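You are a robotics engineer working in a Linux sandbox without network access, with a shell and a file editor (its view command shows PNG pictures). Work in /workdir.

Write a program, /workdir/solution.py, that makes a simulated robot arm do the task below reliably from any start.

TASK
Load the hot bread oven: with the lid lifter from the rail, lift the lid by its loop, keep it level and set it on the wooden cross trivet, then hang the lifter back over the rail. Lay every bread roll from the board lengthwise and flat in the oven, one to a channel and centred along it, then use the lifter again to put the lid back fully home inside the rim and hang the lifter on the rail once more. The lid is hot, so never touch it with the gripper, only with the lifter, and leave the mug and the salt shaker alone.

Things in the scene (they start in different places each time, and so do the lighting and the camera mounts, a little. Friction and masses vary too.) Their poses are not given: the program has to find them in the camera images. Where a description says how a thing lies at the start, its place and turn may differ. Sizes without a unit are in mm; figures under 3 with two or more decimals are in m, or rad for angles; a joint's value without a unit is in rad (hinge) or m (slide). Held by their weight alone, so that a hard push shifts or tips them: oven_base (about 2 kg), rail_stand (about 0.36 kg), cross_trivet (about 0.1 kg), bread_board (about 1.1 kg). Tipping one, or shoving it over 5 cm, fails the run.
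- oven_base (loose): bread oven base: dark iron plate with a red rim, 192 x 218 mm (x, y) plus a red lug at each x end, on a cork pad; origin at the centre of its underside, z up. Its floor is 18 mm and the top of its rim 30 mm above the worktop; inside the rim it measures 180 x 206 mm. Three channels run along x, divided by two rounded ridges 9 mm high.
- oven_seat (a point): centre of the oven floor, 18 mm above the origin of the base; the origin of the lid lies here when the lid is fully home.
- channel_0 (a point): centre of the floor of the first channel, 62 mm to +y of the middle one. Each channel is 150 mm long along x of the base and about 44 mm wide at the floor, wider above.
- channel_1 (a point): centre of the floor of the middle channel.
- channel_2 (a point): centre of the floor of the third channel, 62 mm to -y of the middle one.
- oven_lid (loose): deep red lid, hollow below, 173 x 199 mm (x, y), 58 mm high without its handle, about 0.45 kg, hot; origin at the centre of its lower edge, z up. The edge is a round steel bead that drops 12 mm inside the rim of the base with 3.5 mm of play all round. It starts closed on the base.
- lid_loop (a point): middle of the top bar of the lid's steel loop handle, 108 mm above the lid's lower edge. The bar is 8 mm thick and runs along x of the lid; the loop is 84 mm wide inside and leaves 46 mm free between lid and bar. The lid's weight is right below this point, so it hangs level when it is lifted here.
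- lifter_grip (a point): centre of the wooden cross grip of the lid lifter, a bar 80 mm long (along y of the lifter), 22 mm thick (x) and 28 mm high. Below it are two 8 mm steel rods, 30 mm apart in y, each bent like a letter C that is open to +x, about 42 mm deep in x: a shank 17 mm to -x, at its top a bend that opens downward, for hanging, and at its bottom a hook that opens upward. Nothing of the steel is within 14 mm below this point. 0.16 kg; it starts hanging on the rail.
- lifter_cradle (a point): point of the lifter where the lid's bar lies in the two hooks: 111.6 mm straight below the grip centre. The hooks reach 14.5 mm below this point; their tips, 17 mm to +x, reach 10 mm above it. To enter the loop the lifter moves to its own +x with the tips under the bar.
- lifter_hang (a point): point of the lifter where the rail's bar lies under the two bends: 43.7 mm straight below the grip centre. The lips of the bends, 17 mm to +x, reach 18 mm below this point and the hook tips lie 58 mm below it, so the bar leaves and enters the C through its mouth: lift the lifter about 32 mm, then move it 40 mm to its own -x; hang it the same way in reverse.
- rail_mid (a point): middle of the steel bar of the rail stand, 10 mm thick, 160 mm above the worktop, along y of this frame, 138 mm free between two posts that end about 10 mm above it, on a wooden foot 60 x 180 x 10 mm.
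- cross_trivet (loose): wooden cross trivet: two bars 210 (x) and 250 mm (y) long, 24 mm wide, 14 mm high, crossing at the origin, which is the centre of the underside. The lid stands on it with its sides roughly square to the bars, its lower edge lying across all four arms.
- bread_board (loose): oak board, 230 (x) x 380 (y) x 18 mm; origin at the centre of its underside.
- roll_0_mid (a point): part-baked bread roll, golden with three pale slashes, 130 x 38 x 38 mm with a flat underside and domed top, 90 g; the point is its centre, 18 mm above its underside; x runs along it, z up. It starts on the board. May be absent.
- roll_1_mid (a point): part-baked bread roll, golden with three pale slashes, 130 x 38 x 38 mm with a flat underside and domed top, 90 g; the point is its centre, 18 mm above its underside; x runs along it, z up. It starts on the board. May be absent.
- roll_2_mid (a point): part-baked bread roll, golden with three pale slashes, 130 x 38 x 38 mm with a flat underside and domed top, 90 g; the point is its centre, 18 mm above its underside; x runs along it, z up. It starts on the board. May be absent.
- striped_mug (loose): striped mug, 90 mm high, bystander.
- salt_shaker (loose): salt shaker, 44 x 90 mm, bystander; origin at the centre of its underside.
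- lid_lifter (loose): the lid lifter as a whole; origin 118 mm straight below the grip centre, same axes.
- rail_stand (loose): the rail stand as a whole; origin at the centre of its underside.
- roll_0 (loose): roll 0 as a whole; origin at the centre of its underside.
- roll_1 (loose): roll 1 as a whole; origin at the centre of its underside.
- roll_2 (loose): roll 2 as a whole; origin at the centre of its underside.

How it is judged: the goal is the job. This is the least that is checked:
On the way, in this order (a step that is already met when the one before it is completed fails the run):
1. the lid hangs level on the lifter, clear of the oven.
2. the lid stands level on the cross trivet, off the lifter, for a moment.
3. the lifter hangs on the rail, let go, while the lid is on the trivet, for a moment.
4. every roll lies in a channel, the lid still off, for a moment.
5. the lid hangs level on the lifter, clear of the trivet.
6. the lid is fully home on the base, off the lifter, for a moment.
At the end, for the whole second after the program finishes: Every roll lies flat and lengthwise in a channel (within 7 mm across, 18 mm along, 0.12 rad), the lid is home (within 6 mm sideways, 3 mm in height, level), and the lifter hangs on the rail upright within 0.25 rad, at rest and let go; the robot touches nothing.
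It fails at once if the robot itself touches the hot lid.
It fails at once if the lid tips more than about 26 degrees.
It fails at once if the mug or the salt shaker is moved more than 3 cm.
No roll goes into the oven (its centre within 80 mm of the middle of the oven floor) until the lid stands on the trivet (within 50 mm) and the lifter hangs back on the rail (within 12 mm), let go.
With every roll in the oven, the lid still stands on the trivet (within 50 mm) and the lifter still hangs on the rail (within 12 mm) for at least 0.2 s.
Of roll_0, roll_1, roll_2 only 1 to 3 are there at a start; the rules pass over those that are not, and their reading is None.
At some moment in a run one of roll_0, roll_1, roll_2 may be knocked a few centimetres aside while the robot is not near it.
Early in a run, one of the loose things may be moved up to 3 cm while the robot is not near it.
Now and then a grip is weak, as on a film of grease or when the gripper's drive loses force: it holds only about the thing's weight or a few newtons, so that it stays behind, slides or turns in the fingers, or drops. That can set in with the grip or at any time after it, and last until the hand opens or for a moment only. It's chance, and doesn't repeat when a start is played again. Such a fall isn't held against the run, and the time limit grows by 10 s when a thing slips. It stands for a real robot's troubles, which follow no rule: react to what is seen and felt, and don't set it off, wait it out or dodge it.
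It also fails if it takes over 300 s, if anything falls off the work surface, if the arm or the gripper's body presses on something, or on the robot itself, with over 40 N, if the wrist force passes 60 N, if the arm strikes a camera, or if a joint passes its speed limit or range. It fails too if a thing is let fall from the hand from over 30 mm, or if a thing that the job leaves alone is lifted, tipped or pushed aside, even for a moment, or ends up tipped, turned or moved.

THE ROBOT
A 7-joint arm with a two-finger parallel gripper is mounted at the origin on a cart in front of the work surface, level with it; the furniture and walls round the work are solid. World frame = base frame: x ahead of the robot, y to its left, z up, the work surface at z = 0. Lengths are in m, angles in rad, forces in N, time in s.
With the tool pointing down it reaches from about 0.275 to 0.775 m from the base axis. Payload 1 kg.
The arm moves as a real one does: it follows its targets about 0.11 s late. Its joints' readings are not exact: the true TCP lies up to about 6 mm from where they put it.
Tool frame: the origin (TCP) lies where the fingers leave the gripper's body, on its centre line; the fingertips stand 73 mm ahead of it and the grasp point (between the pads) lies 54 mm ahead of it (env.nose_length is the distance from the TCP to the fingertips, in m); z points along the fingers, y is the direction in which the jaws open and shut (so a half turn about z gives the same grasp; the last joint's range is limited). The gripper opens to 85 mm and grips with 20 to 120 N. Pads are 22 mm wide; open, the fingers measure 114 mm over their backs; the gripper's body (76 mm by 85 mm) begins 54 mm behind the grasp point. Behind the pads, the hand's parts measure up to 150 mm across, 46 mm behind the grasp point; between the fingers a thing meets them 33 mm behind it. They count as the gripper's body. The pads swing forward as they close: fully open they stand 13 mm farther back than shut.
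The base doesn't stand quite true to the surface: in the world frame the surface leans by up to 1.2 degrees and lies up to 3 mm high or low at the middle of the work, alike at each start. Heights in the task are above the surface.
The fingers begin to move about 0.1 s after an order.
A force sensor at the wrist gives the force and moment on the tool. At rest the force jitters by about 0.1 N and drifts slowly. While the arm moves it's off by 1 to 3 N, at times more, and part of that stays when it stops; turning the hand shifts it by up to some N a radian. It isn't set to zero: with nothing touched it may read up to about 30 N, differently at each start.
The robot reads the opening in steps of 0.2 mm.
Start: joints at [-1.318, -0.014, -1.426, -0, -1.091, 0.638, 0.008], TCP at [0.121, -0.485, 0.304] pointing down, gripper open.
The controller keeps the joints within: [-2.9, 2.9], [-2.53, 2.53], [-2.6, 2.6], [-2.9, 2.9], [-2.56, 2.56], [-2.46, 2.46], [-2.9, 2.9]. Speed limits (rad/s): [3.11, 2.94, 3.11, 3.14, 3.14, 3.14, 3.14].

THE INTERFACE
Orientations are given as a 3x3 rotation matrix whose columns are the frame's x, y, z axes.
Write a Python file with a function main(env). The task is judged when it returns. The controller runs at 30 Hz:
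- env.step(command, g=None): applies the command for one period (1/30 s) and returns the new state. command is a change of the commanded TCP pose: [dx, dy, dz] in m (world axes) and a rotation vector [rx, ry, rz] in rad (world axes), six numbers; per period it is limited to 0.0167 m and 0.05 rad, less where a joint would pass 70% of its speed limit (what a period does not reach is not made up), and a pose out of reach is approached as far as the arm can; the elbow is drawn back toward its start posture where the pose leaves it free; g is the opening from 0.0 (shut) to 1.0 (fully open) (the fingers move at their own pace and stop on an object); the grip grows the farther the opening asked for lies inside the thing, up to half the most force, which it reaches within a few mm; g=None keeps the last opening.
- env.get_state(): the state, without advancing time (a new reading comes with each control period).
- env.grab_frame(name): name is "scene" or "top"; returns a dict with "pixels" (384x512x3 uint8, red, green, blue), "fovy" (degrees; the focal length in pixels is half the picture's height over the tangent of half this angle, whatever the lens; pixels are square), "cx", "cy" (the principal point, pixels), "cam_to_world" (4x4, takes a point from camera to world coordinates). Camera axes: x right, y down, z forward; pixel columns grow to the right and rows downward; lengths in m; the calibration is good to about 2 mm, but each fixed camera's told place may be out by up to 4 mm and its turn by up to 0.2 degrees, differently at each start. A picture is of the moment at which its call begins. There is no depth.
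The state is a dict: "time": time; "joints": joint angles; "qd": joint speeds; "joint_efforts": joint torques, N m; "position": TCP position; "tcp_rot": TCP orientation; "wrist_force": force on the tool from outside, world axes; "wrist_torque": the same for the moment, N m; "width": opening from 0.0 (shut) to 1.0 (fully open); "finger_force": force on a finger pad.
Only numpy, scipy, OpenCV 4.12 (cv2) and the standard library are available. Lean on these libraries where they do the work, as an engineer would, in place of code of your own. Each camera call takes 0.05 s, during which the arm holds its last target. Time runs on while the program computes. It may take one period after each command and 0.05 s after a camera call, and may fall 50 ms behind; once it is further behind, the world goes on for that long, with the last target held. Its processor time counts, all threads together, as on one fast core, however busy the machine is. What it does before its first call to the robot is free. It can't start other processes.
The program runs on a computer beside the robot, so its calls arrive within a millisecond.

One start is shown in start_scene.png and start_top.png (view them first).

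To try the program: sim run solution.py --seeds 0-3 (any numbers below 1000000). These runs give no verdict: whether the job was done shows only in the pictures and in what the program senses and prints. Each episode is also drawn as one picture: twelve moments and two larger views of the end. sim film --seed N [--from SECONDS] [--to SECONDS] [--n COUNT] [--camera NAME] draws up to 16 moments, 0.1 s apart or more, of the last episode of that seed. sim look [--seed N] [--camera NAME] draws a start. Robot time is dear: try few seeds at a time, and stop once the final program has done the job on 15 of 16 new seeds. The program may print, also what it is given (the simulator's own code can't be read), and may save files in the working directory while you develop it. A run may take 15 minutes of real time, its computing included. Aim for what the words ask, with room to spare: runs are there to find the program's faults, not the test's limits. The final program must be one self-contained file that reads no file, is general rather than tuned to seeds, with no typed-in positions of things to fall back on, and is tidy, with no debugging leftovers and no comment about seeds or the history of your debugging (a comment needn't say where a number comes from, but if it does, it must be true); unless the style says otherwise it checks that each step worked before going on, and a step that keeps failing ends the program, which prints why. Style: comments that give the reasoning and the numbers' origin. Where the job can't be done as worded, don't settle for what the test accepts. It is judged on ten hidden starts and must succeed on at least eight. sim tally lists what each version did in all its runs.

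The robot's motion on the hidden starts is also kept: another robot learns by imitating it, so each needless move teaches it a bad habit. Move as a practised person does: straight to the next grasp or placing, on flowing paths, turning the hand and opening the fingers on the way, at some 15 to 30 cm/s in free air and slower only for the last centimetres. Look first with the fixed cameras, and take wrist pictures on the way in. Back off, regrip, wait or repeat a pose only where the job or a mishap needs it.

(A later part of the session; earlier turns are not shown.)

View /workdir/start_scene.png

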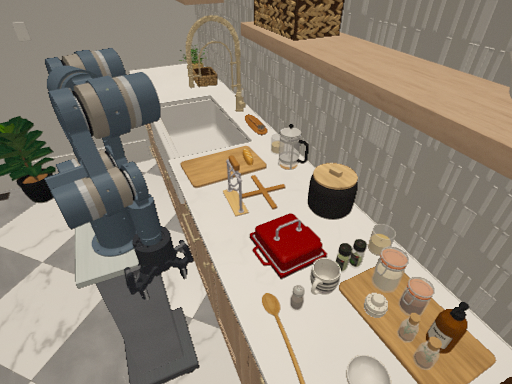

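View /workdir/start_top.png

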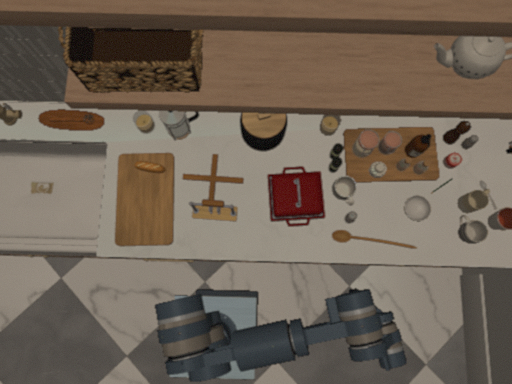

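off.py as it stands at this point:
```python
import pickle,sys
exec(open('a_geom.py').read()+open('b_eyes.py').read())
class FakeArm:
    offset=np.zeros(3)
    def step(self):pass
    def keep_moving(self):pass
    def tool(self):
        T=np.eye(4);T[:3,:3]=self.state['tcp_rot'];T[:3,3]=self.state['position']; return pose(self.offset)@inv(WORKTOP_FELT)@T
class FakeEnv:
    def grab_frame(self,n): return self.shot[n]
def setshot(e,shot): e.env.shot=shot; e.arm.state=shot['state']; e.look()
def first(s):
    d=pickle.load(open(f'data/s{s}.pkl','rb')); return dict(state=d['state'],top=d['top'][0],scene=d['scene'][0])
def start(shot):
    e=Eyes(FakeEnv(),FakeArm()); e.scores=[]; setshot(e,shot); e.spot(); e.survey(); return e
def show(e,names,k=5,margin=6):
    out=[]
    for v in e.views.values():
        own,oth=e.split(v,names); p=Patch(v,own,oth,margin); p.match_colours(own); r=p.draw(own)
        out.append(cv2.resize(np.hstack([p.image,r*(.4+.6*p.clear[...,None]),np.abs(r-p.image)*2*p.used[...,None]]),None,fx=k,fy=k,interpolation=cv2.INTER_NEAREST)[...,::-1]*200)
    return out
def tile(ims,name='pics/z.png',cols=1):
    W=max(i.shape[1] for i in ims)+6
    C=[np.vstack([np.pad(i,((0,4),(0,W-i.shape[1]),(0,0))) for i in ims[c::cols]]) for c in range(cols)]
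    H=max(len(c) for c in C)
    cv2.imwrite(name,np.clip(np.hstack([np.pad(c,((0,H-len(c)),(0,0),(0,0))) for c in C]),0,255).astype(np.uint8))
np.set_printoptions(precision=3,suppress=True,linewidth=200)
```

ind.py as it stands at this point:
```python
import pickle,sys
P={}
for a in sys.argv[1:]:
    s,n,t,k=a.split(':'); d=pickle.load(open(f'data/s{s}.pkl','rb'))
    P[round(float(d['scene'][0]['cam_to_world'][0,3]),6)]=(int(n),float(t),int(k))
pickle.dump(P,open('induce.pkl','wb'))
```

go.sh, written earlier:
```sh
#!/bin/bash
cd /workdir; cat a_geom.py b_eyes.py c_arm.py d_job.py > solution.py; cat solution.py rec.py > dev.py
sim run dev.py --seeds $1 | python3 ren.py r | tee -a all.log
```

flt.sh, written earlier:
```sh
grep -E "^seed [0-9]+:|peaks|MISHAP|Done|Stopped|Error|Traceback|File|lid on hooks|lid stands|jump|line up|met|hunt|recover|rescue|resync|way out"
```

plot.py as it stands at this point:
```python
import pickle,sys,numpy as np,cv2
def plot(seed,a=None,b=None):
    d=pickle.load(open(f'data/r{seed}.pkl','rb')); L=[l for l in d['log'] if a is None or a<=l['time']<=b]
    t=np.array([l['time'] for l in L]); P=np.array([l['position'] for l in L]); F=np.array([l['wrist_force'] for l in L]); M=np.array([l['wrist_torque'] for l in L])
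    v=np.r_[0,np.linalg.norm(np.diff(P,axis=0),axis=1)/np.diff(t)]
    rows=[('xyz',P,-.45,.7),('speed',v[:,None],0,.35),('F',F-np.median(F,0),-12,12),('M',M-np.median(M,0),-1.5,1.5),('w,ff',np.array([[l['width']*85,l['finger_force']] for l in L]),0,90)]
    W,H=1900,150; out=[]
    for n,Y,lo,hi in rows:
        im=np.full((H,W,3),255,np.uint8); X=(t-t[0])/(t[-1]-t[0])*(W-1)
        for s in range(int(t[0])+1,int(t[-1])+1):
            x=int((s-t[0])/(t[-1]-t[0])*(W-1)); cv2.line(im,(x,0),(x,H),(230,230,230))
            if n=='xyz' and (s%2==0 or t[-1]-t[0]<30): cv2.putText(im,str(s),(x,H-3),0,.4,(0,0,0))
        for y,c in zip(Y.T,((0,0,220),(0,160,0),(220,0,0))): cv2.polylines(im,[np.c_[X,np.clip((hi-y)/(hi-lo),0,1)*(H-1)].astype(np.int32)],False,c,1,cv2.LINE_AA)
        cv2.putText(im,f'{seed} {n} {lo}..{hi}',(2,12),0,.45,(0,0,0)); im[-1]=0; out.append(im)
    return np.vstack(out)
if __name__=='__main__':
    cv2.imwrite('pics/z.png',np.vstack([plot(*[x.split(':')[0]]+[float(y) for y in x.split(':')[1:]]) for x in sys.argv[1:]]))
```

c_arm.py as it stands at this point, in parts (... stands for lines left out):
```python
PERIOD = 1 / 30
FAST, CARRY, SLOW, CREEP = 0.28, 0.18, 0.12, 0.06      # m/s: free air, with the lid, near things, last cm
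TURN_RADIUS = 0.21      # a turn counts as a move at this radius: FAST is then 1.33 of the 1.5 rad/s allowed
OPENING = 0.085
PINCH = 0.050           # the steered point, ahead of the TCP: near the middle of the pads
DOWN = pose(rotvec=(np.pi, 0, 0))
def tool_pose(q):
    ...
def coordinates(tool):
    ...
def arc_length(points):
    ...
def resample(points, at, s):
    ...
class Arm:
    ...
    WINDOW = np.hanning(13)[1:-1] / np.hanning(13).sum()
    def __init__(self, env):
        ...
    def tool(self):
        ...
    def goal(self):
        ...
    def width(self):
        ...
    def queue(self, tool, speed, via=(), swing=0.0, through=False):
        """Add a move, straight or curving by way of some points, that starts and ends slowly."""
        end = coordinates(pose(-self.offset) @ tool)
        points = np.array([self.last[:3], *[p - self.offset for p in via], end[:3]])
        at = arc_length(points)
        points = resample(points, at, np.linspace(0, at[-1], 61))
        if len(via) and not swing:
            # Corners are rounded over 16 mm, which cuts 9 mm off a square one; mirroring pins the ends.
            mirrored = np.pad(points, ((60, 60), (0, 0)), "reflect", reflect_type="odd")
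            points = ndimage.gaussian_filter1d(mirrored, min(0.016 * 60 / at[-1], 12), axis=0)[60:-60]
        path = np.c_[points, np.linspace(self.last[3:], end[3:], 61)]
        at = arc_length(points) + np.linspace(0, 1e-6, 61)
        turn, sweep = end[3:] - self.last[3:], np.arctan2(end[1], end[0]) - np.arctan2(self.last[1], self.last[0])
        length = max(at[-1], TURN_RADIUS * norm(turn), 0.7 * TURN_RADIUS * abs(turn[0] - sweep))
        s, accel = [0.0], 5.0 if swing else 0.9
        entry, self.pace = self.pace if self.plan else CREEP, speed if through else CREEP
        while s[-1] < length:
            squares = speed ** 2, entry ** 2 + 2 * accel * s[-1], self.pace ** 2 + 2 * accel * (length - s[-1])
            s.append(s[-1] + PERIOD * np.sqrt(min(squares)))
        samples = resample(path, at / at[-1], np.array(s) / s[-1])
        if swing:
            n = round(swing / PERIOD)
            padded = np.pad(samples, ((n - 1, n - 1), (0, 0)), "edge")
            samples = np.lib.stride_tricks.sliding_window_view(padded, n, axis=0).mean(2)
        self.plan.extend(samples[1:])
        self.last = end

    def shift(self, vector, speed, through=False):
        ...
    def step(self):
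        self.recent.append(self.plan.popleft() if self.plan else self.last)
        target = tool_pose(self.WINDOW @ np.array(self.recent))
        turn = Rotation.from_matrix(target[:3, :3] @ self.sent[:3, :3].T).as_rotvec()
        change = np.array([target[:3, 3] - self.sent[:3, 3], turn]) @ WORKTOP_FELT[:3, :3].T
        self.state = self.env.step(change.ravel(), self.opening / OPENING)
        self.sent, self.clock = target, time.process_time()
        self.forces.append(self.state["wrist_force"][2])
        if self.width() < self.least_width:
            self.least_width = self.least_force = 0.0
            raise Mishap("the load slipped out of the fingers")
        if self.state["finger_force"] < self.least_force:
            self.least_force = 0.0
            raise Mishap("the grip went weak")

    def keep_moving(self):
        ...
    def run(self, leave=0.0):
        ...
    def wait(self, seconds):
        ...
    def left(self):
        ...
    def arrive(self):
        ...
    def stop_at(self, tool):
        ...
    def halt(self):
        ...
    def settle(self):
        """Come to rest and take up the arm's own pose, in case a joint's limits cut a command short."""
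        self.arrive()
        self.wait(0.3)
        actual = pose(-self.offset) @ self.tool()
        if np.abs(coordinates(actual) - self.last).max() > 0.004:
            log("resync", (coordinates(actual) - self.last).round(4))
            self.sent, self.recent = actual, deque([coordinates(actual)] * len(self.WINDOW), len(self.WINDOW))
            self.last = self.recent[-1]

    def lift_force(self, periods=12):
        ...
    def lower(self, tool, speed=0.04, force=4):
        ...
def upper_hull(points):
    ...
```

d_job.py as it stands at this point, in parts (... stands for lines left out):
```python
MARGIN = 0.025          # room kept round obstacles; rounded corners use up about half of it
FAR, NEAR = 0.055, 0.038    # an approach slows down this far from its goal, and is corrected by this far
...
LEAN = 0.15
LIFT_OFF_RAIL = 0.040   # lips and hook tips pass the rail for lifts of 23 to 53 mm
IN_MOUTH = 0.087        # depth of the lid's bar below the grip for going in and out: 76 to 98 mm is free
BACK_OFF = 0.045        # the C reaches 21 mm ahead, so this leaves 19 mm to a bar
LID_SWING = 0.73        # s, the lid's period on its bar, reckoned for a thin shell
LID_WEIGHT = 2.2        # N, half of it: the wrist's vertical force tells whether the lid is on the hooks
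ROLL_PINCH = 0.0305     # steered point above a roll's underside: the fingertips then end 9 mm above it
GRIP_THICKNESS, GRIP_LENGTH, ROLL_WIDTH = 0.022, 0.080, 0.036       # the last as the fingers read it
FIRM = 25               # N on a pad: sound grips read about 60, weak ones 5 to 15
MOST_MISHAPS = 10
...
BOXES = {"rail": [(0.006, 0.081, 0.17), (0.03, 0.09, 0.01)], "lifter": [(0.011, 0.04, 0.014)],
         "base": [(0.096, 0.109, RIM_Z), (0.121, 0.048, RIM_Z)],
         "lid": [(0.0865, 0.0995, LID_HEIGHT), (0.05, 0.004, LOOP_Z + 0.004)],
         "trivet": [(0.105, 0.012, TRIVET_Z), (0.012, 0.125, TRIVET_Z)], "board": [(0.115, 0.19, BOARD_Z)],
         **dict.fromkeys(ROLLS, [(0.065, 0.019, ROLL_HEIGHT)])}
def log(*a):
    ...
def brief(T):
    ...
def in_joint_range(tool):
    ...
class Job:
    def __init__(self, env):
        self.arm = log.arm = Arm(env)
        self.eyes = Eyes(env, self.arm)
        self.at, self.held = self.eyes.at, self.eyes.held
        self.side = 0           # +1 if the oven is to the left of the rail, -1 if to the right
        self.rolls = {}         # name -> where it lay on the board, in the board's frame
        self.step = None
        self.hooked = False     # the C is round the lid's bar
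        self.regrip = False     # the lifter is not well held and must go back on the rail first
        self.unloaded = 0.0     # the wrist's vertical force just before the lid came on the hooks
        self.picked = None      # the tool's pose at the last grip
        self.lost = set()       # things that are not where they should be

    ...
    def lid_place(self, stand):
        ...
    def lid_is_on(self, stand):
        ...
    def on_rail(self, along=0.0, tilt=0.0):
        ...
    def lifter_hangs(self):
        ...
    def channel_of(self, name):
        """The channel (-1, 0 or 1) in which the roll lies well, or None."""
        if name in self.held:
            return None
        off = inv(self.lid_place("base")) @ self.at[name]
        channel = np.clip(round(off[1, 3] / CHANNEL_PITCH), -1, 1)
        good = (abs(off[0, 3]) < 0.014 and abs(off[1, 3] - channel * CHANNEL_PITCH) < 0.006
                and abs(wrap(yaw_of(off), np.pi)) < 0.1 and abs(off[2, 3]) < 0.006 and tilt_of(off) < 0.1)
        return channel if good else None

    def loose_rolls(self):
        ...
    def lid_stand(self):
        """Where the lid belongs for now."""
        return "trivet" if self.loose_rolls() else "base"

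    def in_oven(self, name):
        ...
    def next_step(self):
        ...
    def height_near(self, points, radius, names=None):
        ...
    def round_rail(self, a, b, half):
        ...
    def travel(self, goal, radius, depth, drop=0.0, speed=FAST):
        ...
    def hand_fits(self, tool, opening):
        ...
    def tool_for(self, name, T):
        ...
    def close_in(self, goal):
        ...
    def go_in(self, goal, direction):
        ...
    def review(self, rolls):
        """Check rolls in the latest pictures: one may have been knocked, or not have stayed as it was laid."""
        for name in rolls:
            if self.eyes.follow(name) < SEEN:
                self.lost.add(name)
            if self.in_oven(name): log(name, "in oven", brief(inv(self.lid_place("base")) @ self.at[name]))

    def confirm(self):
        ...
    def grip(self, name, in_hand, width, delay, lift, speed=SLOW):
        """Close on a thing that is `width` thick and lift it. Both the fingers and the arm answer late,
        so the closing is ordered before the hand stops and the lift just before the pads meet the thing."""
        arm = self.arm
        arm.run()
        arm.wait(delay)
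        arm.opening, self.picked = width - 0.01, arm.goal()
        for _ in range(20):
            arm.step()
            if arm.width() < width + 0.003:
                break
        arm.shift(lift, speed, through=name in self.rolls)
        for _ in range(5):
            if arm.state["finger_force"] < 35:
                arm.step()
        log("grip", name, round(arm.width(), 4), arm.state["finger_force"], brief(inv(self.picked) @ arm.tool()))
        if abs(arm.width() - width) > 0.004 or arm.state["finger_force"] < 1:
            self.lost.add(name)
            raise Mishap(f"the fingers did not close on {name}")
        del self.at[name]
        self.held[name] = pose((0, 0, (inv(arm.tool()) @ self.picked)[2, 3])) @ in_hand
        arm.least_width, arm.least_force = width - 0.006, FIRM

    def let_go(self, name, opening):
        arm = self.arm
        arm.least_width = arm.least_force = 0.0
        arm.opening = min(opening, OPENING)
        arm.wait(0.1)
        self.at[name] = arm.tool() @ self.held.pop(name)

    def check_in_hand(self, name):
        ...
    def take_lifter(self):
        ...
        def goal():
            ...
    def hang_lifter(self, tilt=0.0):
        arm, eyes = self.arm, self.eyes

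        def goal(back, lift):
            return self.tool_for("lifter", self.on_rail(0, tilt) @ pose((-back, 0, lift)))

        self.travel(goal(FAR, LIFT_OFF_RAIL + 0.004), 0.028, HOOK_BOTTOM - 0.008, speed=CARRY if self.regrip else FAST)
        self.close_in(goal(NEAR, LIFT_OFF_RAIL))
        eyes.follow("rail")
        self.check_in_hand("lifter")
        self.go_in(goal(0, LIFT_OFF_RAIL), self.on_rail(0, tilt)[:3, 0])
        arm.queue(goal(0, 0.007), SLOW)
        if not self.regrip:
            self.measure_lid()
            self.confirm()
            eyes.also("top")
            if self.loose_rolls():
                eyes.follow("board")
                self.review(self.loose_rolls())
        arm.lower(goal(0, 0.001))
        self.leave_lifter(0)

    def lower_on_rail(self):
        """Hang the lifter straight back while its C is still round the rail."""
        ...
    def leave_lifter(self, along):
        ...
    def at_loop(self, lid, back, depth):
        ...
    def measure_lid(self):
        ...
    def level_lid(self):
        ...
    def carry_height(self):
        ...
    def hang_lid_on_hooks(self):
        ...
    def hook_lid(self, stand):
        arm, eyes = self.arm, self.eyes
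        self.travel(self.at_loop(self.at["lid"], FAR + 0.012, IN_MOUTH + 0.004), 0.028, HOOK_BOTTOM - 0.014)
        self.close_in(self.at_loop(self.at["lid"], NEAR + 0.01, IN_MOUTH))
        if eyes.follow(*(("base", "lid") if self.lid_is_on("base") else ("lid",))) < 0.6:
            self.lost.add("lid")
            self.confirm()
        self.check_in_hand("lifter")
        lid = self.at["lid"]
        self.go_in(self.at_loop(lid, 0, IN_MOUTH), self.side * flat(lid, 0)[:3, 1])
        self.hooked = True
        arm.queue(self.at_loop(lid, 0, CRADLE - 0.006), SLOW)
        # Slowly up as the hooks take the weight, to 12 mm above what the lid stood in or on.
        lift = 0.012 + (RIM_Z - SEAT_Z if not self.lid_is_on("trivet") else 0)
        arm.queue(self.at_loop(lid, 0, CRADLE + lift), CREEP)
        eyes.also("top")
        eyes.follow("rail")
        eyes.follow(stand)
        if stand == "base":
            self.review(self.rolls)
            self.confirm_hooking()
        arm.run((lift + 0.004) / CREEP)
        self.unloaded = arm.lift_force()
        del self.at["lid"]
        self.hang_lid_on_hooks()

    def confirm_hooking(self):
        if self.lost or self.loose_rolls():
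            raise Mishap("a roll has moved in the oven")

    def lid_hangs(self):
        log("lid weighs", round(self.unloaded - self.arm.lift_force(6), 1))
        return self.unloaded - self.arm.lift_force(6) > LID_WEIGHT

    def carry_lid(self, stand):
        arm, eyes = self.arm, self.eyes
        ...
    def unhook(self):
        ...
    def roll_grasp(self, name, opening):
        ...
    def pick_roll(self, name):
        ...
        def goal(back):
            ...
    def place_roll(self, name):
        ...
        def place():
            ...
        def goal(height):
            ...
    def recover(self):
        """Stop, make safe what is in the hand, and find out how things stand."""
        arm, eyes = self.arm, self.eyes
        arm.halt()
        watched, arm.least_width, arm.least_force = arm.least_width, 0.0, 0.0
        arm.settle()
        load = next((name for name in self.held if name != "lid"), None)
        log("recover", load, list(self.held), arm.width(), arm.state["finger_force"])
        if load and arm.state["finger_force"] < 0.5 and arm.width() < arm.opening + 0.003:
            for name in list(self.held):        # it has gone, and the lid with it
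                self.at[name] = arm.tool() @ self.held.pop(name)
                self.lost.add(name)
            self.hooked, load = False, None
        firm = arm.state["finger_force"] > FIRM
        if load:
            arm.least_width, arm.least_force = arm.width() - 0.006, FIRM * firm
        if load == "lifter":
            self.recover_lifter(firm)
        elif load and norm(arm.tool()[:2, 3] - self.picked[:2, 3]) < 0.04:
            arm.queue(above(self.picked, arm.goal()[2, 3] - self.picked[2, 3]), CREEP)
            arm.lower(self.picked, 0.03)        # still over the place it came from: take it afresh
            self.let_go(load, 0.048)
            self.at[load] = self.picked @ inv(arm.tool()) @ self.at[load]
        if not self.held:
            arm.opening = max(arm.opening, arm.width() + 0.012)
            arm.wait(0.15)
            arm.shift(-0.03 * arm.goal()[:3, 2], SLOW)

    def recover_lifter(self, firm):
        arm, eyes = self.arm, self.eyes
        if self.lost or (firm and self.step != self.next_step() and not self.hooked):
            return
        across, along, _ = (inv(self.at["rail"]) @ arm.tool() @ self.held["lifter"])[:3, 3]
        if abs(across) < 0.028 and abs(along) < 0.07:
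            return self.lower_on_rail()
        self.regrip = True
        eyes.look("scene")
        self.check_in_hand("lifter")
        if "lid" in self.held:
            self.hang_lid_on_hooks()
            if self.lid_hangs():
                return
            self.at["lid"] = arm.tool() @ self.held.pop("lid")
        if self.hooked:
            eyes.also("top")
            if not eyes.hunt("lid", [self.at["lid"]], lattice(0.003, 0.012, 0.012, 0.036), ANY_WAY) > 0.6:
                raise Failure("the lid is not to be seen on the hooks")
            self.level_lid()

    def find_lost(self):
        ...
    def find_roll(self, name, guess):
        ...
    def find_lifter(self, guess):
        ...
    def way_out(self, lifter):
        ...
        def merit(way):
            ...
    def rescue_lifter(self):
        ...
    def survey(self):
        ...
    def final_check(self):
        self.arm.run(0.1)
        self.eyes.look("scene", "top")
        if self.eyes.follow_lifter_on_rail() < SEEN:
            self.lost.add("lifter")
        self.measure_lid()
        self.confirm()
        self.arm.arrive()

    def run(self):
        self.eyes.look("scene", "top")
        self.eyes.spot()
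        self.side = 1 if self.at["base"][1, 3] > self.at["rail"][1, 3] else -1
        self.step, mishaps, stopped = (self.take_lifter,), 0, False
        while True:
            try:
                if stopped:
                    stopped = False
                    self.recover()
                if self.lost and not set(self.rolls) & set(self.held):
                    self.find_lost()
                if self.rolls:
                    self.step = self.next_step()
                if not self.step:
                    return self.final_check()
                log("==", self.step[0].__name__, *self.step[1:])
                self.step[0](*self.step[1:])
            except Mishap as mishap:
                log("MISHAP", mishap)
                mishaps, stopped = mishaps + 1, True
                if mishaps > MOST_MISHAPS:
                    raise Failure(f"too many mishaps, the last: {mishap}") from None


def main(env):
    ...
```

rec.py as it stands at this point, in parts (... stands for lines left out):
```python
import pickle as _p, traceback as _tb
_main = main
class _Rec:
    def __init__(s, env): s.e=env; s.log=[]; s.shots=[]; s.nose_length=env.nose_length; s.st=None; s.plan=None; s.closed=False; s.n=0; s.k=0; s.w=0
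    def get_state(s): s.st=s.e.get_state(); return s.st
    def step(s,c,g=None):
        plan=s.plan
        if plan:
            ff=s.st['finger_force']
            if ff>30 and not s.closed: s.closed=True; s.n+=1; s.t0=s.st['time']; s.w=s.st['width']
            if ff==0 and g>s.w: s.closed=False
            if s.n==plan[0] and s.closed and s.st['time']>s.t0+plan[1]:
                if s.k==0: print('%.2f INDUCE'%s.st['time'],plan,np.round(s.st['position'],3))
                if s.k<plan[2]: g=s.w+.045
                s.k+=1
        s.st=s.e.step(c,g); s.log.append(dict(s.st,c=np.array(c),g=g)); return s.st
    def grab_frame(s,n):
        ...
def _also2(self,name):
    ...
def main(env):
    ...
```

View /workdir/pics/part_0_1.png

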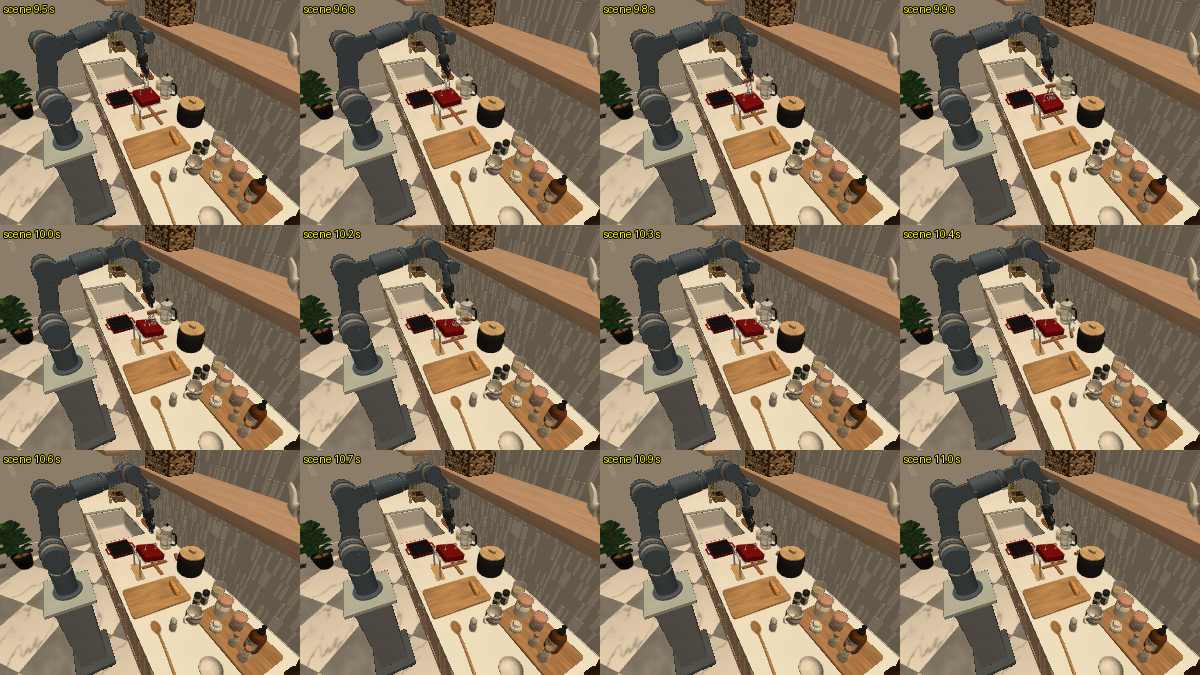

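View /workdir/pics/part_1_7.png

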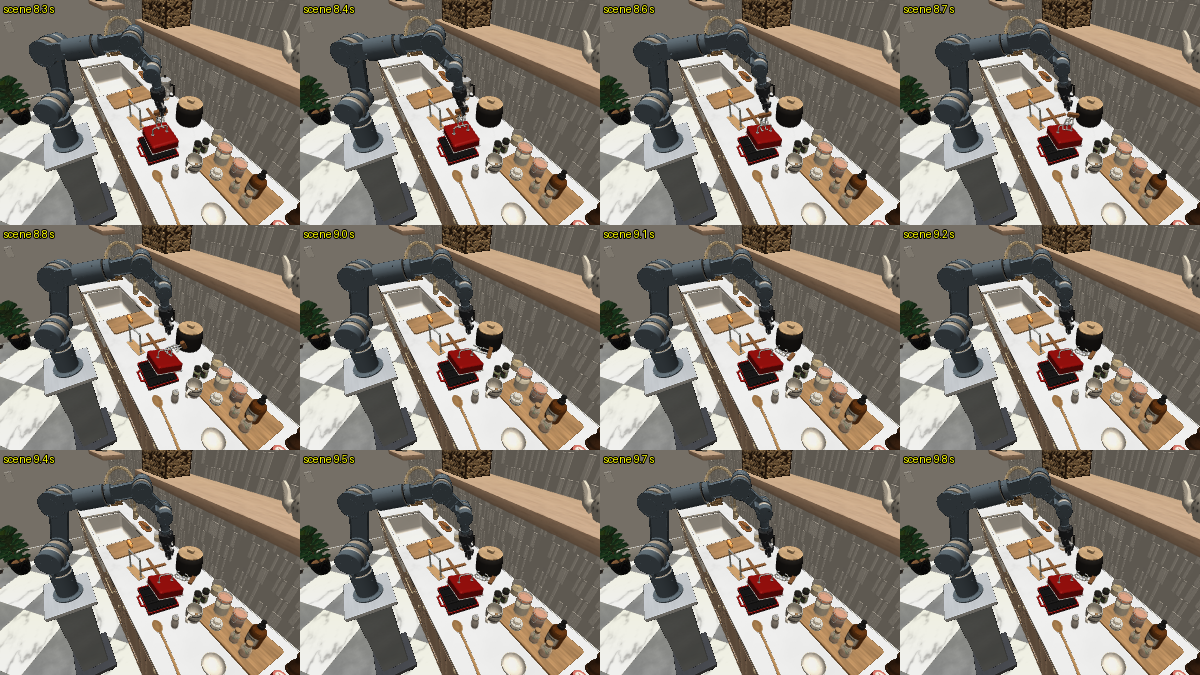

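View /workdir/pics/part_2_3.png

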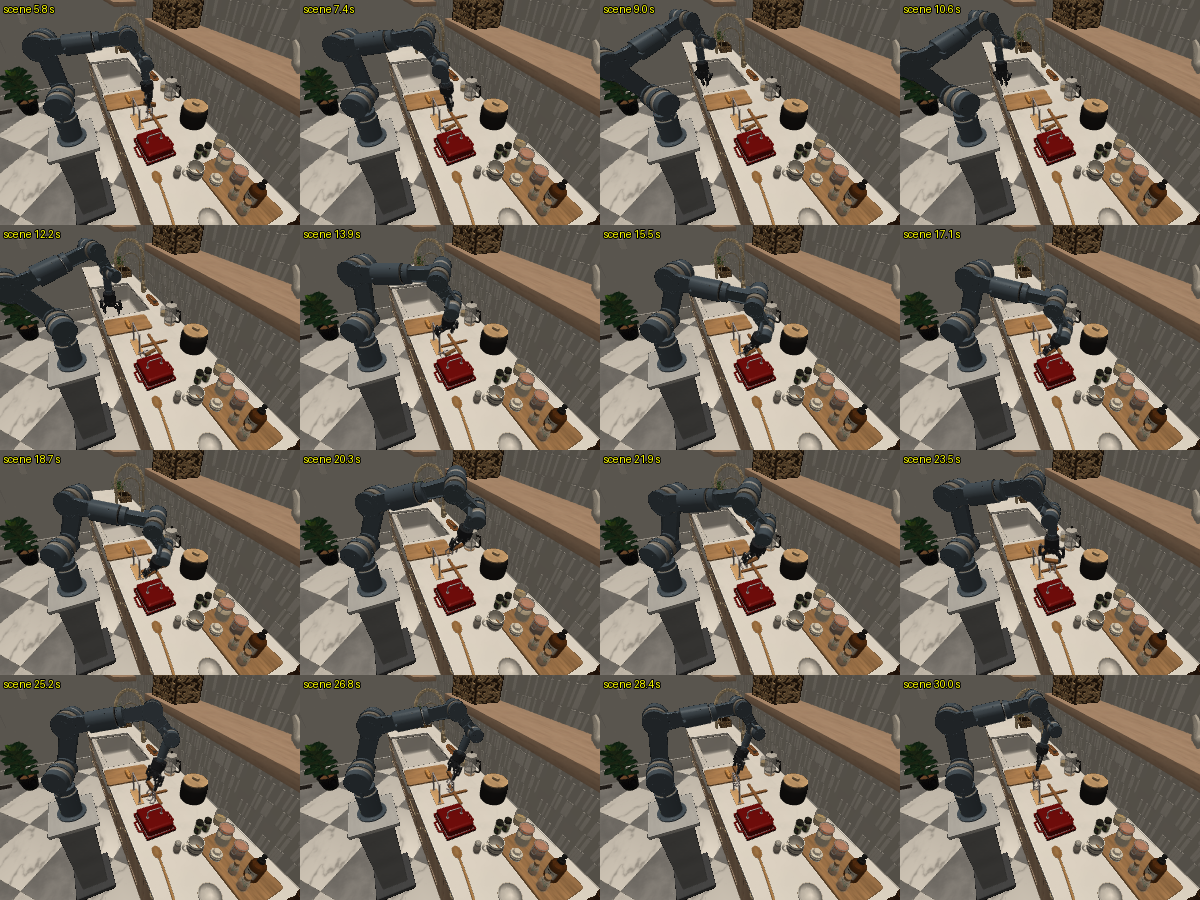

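```bash
cd /workdir; export OMP_NUM_THREADS=1; sed -n '/^seed 5: ran/,/^seed 7/p' last.log | awk '$1>13 && $1<36' | cut -c1-150; cat > rep.py <<'E'
from off import *
def log(*a): print(*a)
def brief(T): return np.r_[T[:3, 3] * 1000, Rotation.from_matrix(T[:3, :3]).as_rotvec() * 1000].round(0).astype(int).tolist()
import off; off.log=lambda *a:None; off.brief=brief
def restore(seed,t,d=None):
    d=d or pickle.load(open(f'data/r{seed}.pkl','rb'))
    e=Eyes(FakeEnv(),FakeArm()); e.arm.offset=np.zeros(3)
    def take(i):
        n,st,f=d['shots'][i]; e.env.shot={n:f}; e.arm.state=st; e.also(n)
    off.log=lambda *a:None
    take(0);take(1); e.spot(); e.survey(); off.log=print
    i=min((i for i,s in enumerate(d['shots']) if s[0]=='scene'),key=lambda i:abs(d['shots'][i][1]['time']-t))
    j=i+1 if i+1<len(d['shots']) and d['shots'][i+1][0]=='top' else i
    sn=d['snaps'][i]; e.at.clear(); e.at.update(sn['at']); e.held.update(sn['held']); e.arm.offset=d['snaps'][j]['offset'].copy(); e.views={}
    take(i)
    if j>i: take(j)
    return e
E
cat > t6.py <<'E'
from rep import *
ims=[]
for t in (16.2,20.4,24.3,27.6):
    e=restore(5,t); ims+=show(e,['roll0'],6,12)
tile(ims,cols=2)
E
python3 t6.py >/dev/null
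```

View /workdir/pics/z.png

```text
    13.38 hand [ 0.547 -0.015  0.306] total [ 0.8  4.9 -0. ] 0.81
    13.42 follow ('rail',) ['scene'] 0.87 547 [-1, -1, 0, 0, 0, -2]
    13.45 lifter in hand 0.54 233 [0, -1, -1, 2, 0, 0]
    13.52 lid stands 0.91 [1, 0, -1, -14, 5, -3]
    13.70 follow ('board',) ['scene', 'top'] 0.92 5152 [-1, 1, 0, 0, 0, -2]
    13.73 follow ('roll0',) ['scene', 'top'] 0.77 220 [1, 0, 0, 0, 0, 2]
    14.80 == pick_roll roll0
    17.08 hand [0.577 0.325 0.179] total [-1.7  2.8 -0. ] 0.65
    17.08 follow ('roll0',) ['scene'] 0.72 75 [1, 0, 0, 0, 0, 2]
    17.27 lifter on rail 0.7 373 [2, 2, 0, 0, 47, 0]
    18.10 grip roll0 0.0359 67.42416858673096 [0, 0, 0, -1, 2, 0]
    18.10 == place_roll roll0
    18.37 MISHAP the grip went weak
    18.67 recover roll0 ['roll0'] 0.036504215456674476 15.884532630443573
    19.50 == pick_roll roll0
    20.28 hand [0.582 0.341 0.144] total [-2.1  3.3 -0. ] 0.67
    20.32 follow ('roll0',) ['scene'] 0.7 75 [2, 0, 0, 0, 0, 3]
    20.47 lifter on rail 0.69 372 [2, 2, 0, 0, 47, 0]
    21.30 grip roll0 0.0359 67.19950318336487 [0, 0, 0, -1, 2, 0]
    21.30 == place_roll roll0
    24.38 hand [ 0.46  -0.273  0.169] total [ 0.4  4.  -0. ] 0.8
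    24.45 follow ('base',) ['scene'] 0.9 2840 [0, 0, 0, 0, 0, 0]
    24.45 jump ['roll0'] [-0.012  0.002 -0.   ] -83.1 -55.4
    24.52 roll0 in hand 0.69 318 [10, 0, -1, 0, -12, 0]
    24.52 line up [ 0.009 -0.001 -0.029 -0.    -0.012  0.   ]
    25.63 == take_lifter
    27.55 hand [ 0.481 -0.041  0.324] total [ 0.7  5.  -0. ] 0.81
    27.65 follow ('rail', 'lifter') ['scene'] 0.87 700 [0, 0, 0, 0, 0, -4]
    27.72 lifter on rail 0.61 209 [2, 2, 0, 0, 37, 0]
    27.75 jump ('roll0',) [ 0.02  -0.004  0.   ] -559.4 -403.9
    27.97 follow ('roll0',) ['scene', 'top'] 0.77 686 [21, -2, 0, 0, 0, -1]
    27.97 roll0 in oven [21, -2, 0, 0, 0, -1]
    27.97 MISHAP earlier work needs doing again
    28.27 recover None [] 0.05992599531615925 0.0
    28.40 == pick_roll roll0
    30.28 hand [ 0.464 -0.273  0.177] total [-0.1  3.  -0. ] 0.81
    30.35 follow ('roll0',) ['scene'] 0.82 395 [0, 0, 0, 0, 0, 3]
    30.53 lifter on rail 0.71 313 [2, 2, 0, 0, 43, 0]
    32.17 grip roll0 0.0359 60.19146502017975 [0, 0, -1, 0, 1, 0]
    32.17 == place_roll roll0
    32.88 hand [ 0.457 -0.283  0.144] total [ 0.1  3.6 -0. ] 0.8
    32.98 follow ('base',) ['scene'] 0.9 2741 [0, 1, 0, 0, 0, 1]
    33.05 roll0 in hand 0.65 330 [0, 0, 1, 0, 10, 0]
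    33.90 == take_lifter
    35.78 hand [ 0.48  -0.041  0.324] total [ 0.4  4.  -0. ] 0.79
    35.82 follow ('rail', 'lifter') ['scene'] 0.87 700 [0, 0, 0, 0, 0, -4]
    35.88 lifter on rail 0.6 208 [2, 2, 0, 0, 37, 0]
```

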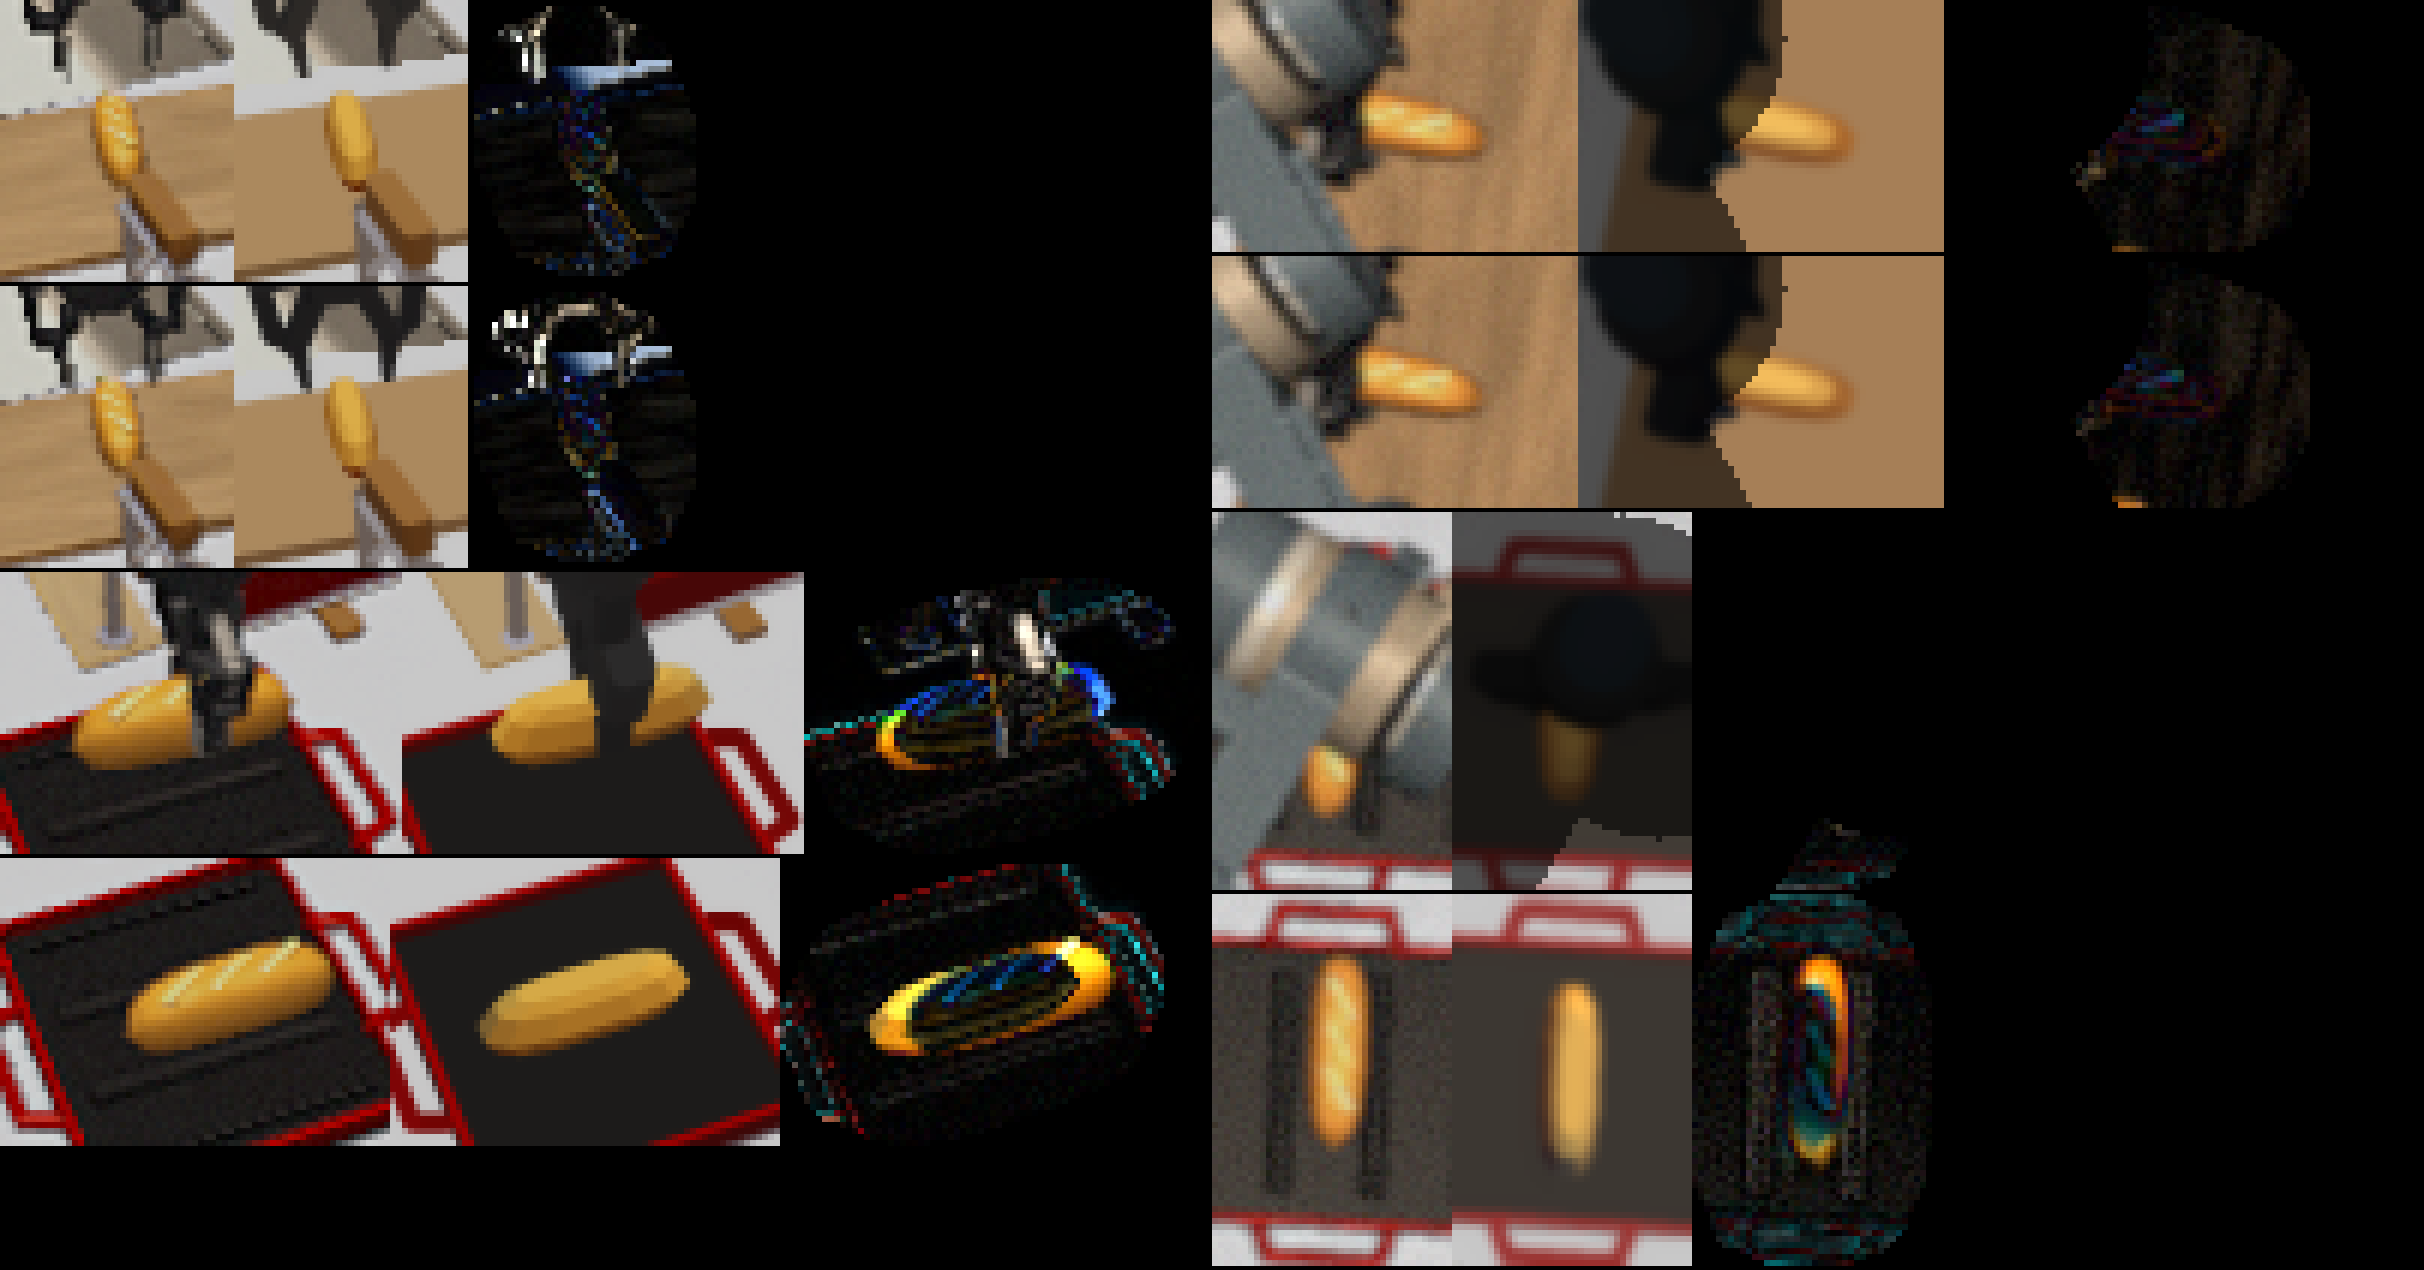

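```bash
cd /workdir; export OMP_NUM_THREADS=1; python3 - <<'E'
def rep(a,b):
    global s
    assert s.count(a)==1,(s.count(a),a)
    s=s.replace(a,b)
s=open('c_arm.py').read()
rep('''        path = np.c_[points, np.linspace(self.last[3:], end[3:], 61)]
        at = arc_length(points) + np.linspace(0, 1e-6, 61)
        turn, sweep = end[3:] - self.last[3:], np.arctan2(end[1], end[0]) - np.arctan2(self.last[1], self.last[0])
''','''        at = arc_length(points) + np.linspace(0, 1e-6, 61)
        turn, sweep = end[3:] - self.last[3:], np.arctan2(end[1], end[0]) - np.arctan2(self.last[1], self.last[0])
        path = np.c_[points, self.last[3:] + np.outer(at / at[-1], turn)]
''')
rep('''        change = np.array([target[:3, 3] - self.sent[:3, 3], turn]) @ WORKTOP_FELT[:3, :3].T
        self.state = self.env.step(change.ravel(), self.opening / OPENING)
        self.sent, self.clock = target, time.process_time()
''','''        # The controller drops what exceeds its limits per period, so that is held back for the next.
        move = target[:3, 3] - self.sent[:3, 3]
        change = np.array([move, turn]) / max(1, norm(move) / 0.016, norm(turn) / 0.049)
        self.state = self.env.step((change @ WORKTOP_FELT[:3, :3].T).ravel(), self.opening / OPENING)
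        self.sent[:3, 3] += change[0]
        self.sent[:3, :3] = Rotation.from_rotvec(change[1]).as_matrix() @ self.sent[:3, :3]
        self.clock = time.process_time()
''')
rep('''        if np.abs(coordinates(actual) - self.last).max() > 0.004:
            log("resync", (coordinates(actual) - self.last).round(4))
            self.sent, self.recent = actual, deque([coordinates(actual)] * len(self.WINDOW), len(self.WINDOW))
            self.last = self.recent[-1]
''','''        if (np.abs(coordinates(actual) - self.last) > (0.004, 0.004, 0.004, 0.01, 0.01, 0.01)).any():
            log("resync", (coordinates(actual) - self.last).round(4))
            self.sent = actual
            self.stop_at(actual)
''')
open('c_arm.py','w').write(s)

s=open('d_job.py').read()
rep('''        if name in self.held:
            return None
        off = inv(self.lid_place("base"))''','''        if name in self.held or name in self.lost:
            return None
        off = inv(self.lid_place("base"))''')
rep('''        return "trivet" if self.loose_rolls() else "base"''','''        return "trivet" if self.loose_rolls() or self.tries_at_closing > 1 else "base"''')
rep('''        self.lost = set()       #''','''        self.tries_at_closing = 0       # if two fail, the lid comes off again for a look at the rolls
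        self.open_to = OPENING  # the opening before the last grip
        self.lost = set()       #''')
rep('''            self.measure_lid()
            self.confirm()
            eyes.also("top")
            if self.loose_rolls():
                eyes.follow("board")
                self.review(self.loose_rolls())
''','''            self.measure_lid()
            if not self.lid_is_on(self.lid_stand()):
                self.tries_at_closing += self.lid_stand() == "base"
                raise Mishap("the lid has not gone right down")
            self.confirm()
            if self.lid_is_on("trivet"):
                eyes.also("top")
                eyes.follow("board")
                self.review(self.rolls)
                self.tries_at_closing = 0
''')
i=s.index('''        # Slowly up as the hooks take'''); j=s.index('    def lid_hangs(self)')
s=s[:i]+'''        # Slowly up as the hooks take the weight, until the edge is 14 mm above the rim.
        arm.queue(self.at_loop(lid, 0, CRADLE + 0.026), CREEP)
        arm.run(0.5)
        self.unloaded = arm.lift_force()
        del self.at["lid"]
        self.hang_lid_on_hooks()
        eyes.look("scene", "top")
        eyes.follow(stand)
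        if stand == "base":
            self.review(self.rolls)
        else:
            eyes.follow("rail")

'''+s[j:]
rep("        arm.opening, self.picked = width - 0.01, arm.goal()\n","        self.open_to, arm.opening, self.picked = arm.opening, width - 0.01, arm.goal()\n")
rep('''            arm.opening = max(arm.opening, arm.width() + 0.012)
            arm.wait(0.15)
            arm.shift(-0.03 * arm.goal()[:3, 2], SLOW)
''','''            if watched or "did not close" in why:
                arm.opening = self.open_to
                arm.wait(0.15)
            arm.shift(-0.03 * arm.goal()[:3, 2], SLOW, through=True)
''')
rep('''            self.lost.add(name)
            raise Mishap(f"the fingers did not close on {name}")''','''            self.lost.add(name)
            arm.opening = self.open_to
            raise Mishap(f"the fingers did not close on {name}")''')
rep('''            if watched or "did not close" in why:
                arm.opening = self.open_to
                arm.wait(0.15)
''','')
rep("        watched, arm.least_width, arm.least_force = arm.least_width, 0.0, 0.0\n","        arm.least_width = arm.least_force = 0.0\n")
rep("        self.open_to = OPENING  # the opening before the last grip\n","")
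rep("        self.open_to, arm.opening, self.picked =","        was, arm.opening, self.picked =")
rep("arm.opening = self.open_to","arm.opening = was")
rep("        if self.lost or (firm and self.step != self.next_step() and not self.hooked):\n            return\n","        if firm and not self.hooked and (self.lost or self.step != self.next_step()):\n            return      # the trouble is not with the grip\n")
rep("if self.lost and not set(self.rolls) & set(self.held):","if self.lost and not self.hooked and not set(self.rolls) & set(self.held):")
open('d_job.py','w').write(s)
s=open('rec.py').read()
rep("g=s.w+.045","g=s.w+(.045 if plan[2]>3 else .02)")
open('rec.py','w').write(s)
E
python3 ind.py 1:2:1.5:8 3:2:1.9:8 7:1:5.5:1 8:1:1.3:8; time ./go.sh 1,3,7,8 > last.log; sh flt.sh < last.log
```

```text
seed 1: ran (46.92 s)
  peaks (forces smoothed over 0.04 s; joint_speed as a share of its limit): {'wrist_N': 12.85, 'joint_speed': 0.62}
    11.08 lid on hooks 0.94 [0, 0, -3, -19, 10, -2] bar [ 1.5  1.6 -3.2]
    13.67 lid stands 0.92 [2, 1, -4, -11, 4, -3]
    19.52 INDUCE (2, 1.5, 8) [ 0.6   -0.034  0.24 ]
    19.98 MISHAP the load slipped out of the fingers
    20.58 recover roll0 ['roll0'] 0.02595386416861827 0.0
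    24.08 hunt roll0 -196.6 0.74 [573, 68, 75, -18, 52, 734]
    24.25 hunt roll0 -195.8 0.73 [573, 68, 74, -14, 28, 747]
    40.70 lid on hooks 0.91 [-1, -1, -3, -8, -5, -5] bar [-1.3  0.3 -3. ]
    43.62 lid stands 0.87 [1, 3, -2, 3, 0, 10]
    45.62 lid stands 0.87 [-1, -4, 0, 5, -1, -4]
    Done: the rolls are in the oven, the lid is home and the lifter hangs on the rail.
seed 3: ran (80.75 s, 0.12 s of it while the program computed)
  peaks (forces smoothed over 0.04 s; joint_speed as a share of its limit): {'wrist_N': 49.91, 'joint_speed': 0.6}
    0.20 jump ['lifter'] [0.001 0.024 0.   ] -91.3 -25.1
    11.02 lid on hooks 0.94 [-2, 1, -1, -1, 9, -4] bar [-1.   1.4 -1.3]
    13.70 lid stands 0.92 [2, 2, -2, -14, 2, -2]
    19.85 INDUCE (2, 1.9, 8) [ 0.54  -0.088  0.237]
    20.32 MISHAP the load slipped out of the fingers
    20.92 recover roll0 ['roll0'] 0.02595386416861827 0.0
    24.38 hunt roll0 -240.3 0.72 [536, -161, 14, -115, 4, 2889]
    24.52 hunt roll0 -241.1 0.72 [536, -161, 14, -14, -81, -251]
    26.83 line up [ 0.002  0.01  -0.001 -0.086  0.    -0.293]
    28.98 met [-0.0018 -0.0033  0.0099]
    32.10 jump ['roll0'] [-0.003  0.008 -0.011] -26.6 -21.4
    32.13 line up [ 0.005 -0.009 -0.017 -0.042 -0.136  0.003]
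    33.32 met [-0.0005 -0.0013  0.003 ]
    40.33 jump ['roll0'] [ 0.008 -0.     0.   ] -74.8 -53.3
    40.40 line up [-0.012 -0.001 -0.029 -0.    -0.04   0.   ]
    43.57 jump ('roll0',) [-0.02  0.    0.  ] -468.4 -368.9
    43.72 MISHAP earlier work needs doing again
    44.02 recover None [] 0.05992599531615925 0.0
    48.15 MISHAP the grip went weak
    48.45 recover roll0 ['roll0'] 0.03270608899297424 64.78748917579651
    54.97 jump ['roll0'] [-0.004  0.     0.008] -128.3 -109.1
    55.78 met [-0.0007  0.0008  0.0053]
    61.33 MISHAP the grip went weak
    61.63 recover lifter ['lifter'] 0.021733723653395785 22.90403723716736
    74.28 lid on hooks 0.93 [-1, 0, -1, -22, 0, -7] bar [-0.6  2.5 -0.6]
    77.27 lid stands 0.91 [0, -1, 0, -8, -1, 10]
    79.33 lid stands 0.87 [0, -1, 1, -7, 0, 1]
    Done: the rolls are in the oven, the lid is home and the lifter hangs on the rail.
seed 7: ran (40.28 s)
  peaks (forces smoothed over 0.04 s; joint_speed as a share of its limit): {'wrist_N': 14.26, 'joint_speed': 0.61}
    0.20 jump ['lifter'] [ 0.002 -0.016 -0.   ] -94.8 3.0
    9.28 INDUCE (1, 5.5, 1) [ 0.621 -0.205  0.323]
    9.42 MISHAP the grip went weak
    9.98 recover lifter ['lifter', 'lid'] 0.021100702576112414 60.337547063827515
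    12.00 lid on hooks 0.92 [-1, 3, -7, 10, 5, -4] bar [-0.6  1.6 -6.8]
    14.92 jump ['lifter'] [ 0.    -0.001 -0.004] -25.5 -19.3
    18.47 jump ('roll0',) [-0.048  0.016  0.   ] -4.1 2.2
    18.57 line up [-0.051  0.018 -0.038  0.016  0.     0.   ]
    23.07 jump ['roll0'] [-0.004  0.001  0.   ] -12.5 -9.4
    34.27 lid on hooks 0.93 [0, 1, 1, -12, -1, -6] bar [-0.1  2.3  0.7]
    36.95 lid stands 0.92 [-2, -1, 2, -5, -1, -7]
    38.92 lid stands 0.89 [1, 1, 1, -3, -3, 1]
    Done: the rolls are in the oven, the lid is home and the lifter hangs on the rail.
seed 8: ran (35.7 s)
  peaks (forces smoothed over 0.04 s; joint_speed as a share of its limit): {'wrist_N': 28.1, 'joint_speed': 0.56}
    0.20 jump ['lifter'] [-0.001 -0.02  -0.   ] -79.8 -23.5
    5.23 INDUCE (1, 1.3, 8) [0.476 0.045 0.297]
    5.37 MISHAP the grip went weak
    5.97 recover lifter ['lifter'] 0.012027400468384075 0.0
    9.80 hunt grip -140.8 0.47 [378, 186, 36, -16, -59, 2626]
    10.00 hunt grip -144.0 0.47 [376, 186, 37, -6, -15, 2445]
    10.67 hunt lifter -136.3 0.32 [378, 186, 35, -1920, 445, 1760]
    11.03 hunt lifter -131.6 0.47 [378, 186, 42, -425, -293, 2488]
    11.43 hunt lifter -131.0 0.33 [383, 194, 26, -1568, 463, 2060]
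    11.43 == rescue_lifter
    11.43 rescue 1.6158252402220394 0.7 0.0
    17.80 way out [0. 0. 1.]
    18.20 MISHAP the fingers did not close on lifter
    18.50 recover None [] 0.08503583138173303 0.0
    21.73 hunt grip -135.9 0.51 [379, 184, 30, 38, 195, 2716]
    21.87 hunt grip -137.2 0.49 [380, 184, 33, 13, 38, 2667]
    22.20 hunt lifter -135.7 0.56 [381, 187, 37, -157, -296, 2631]
    22.40 hunt lifter -111.1 0.34 [379, 185, 30, -1758, 456, 2099]
    22.60 hunt lifter -120.0 0.4 [384, 193, 29, -635, 61, 2531]
    22.60 == rescue_lifter
    22.60 rescue 0.05978369464135453 0.029891847320677265 0.0
    28.87 way out [0. 0. 1.]
    29.27 MISHAP the fingers did not close on lifter
    29.57 recover None [] 0.08503583138173303 0.0
    33.43 hunt grip -147.2 0.51 [381, 186, 33, -11, -44, 2647]
    33.57 hunt grip -152.6 0.63 [381, 188, 39, 831, -333, -561]
    33.97 hunt lifter -156.2 0.68 [380, 187, 39, 350, -1526, -1076]
    34.20 hunt lifter -150.3 0.61 [381, 189, 37, 277, -1624, -1048]
    34.40 hunt lifter -143.9 0.5 [380, 187, 39, 129, -1882, -1201]
    34.40 == rescue_lifter
    Stopped: the lifter lies where the hand cannot take it

real	3m56.594s
user	0m0.096s
sys	0m0.046s
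```

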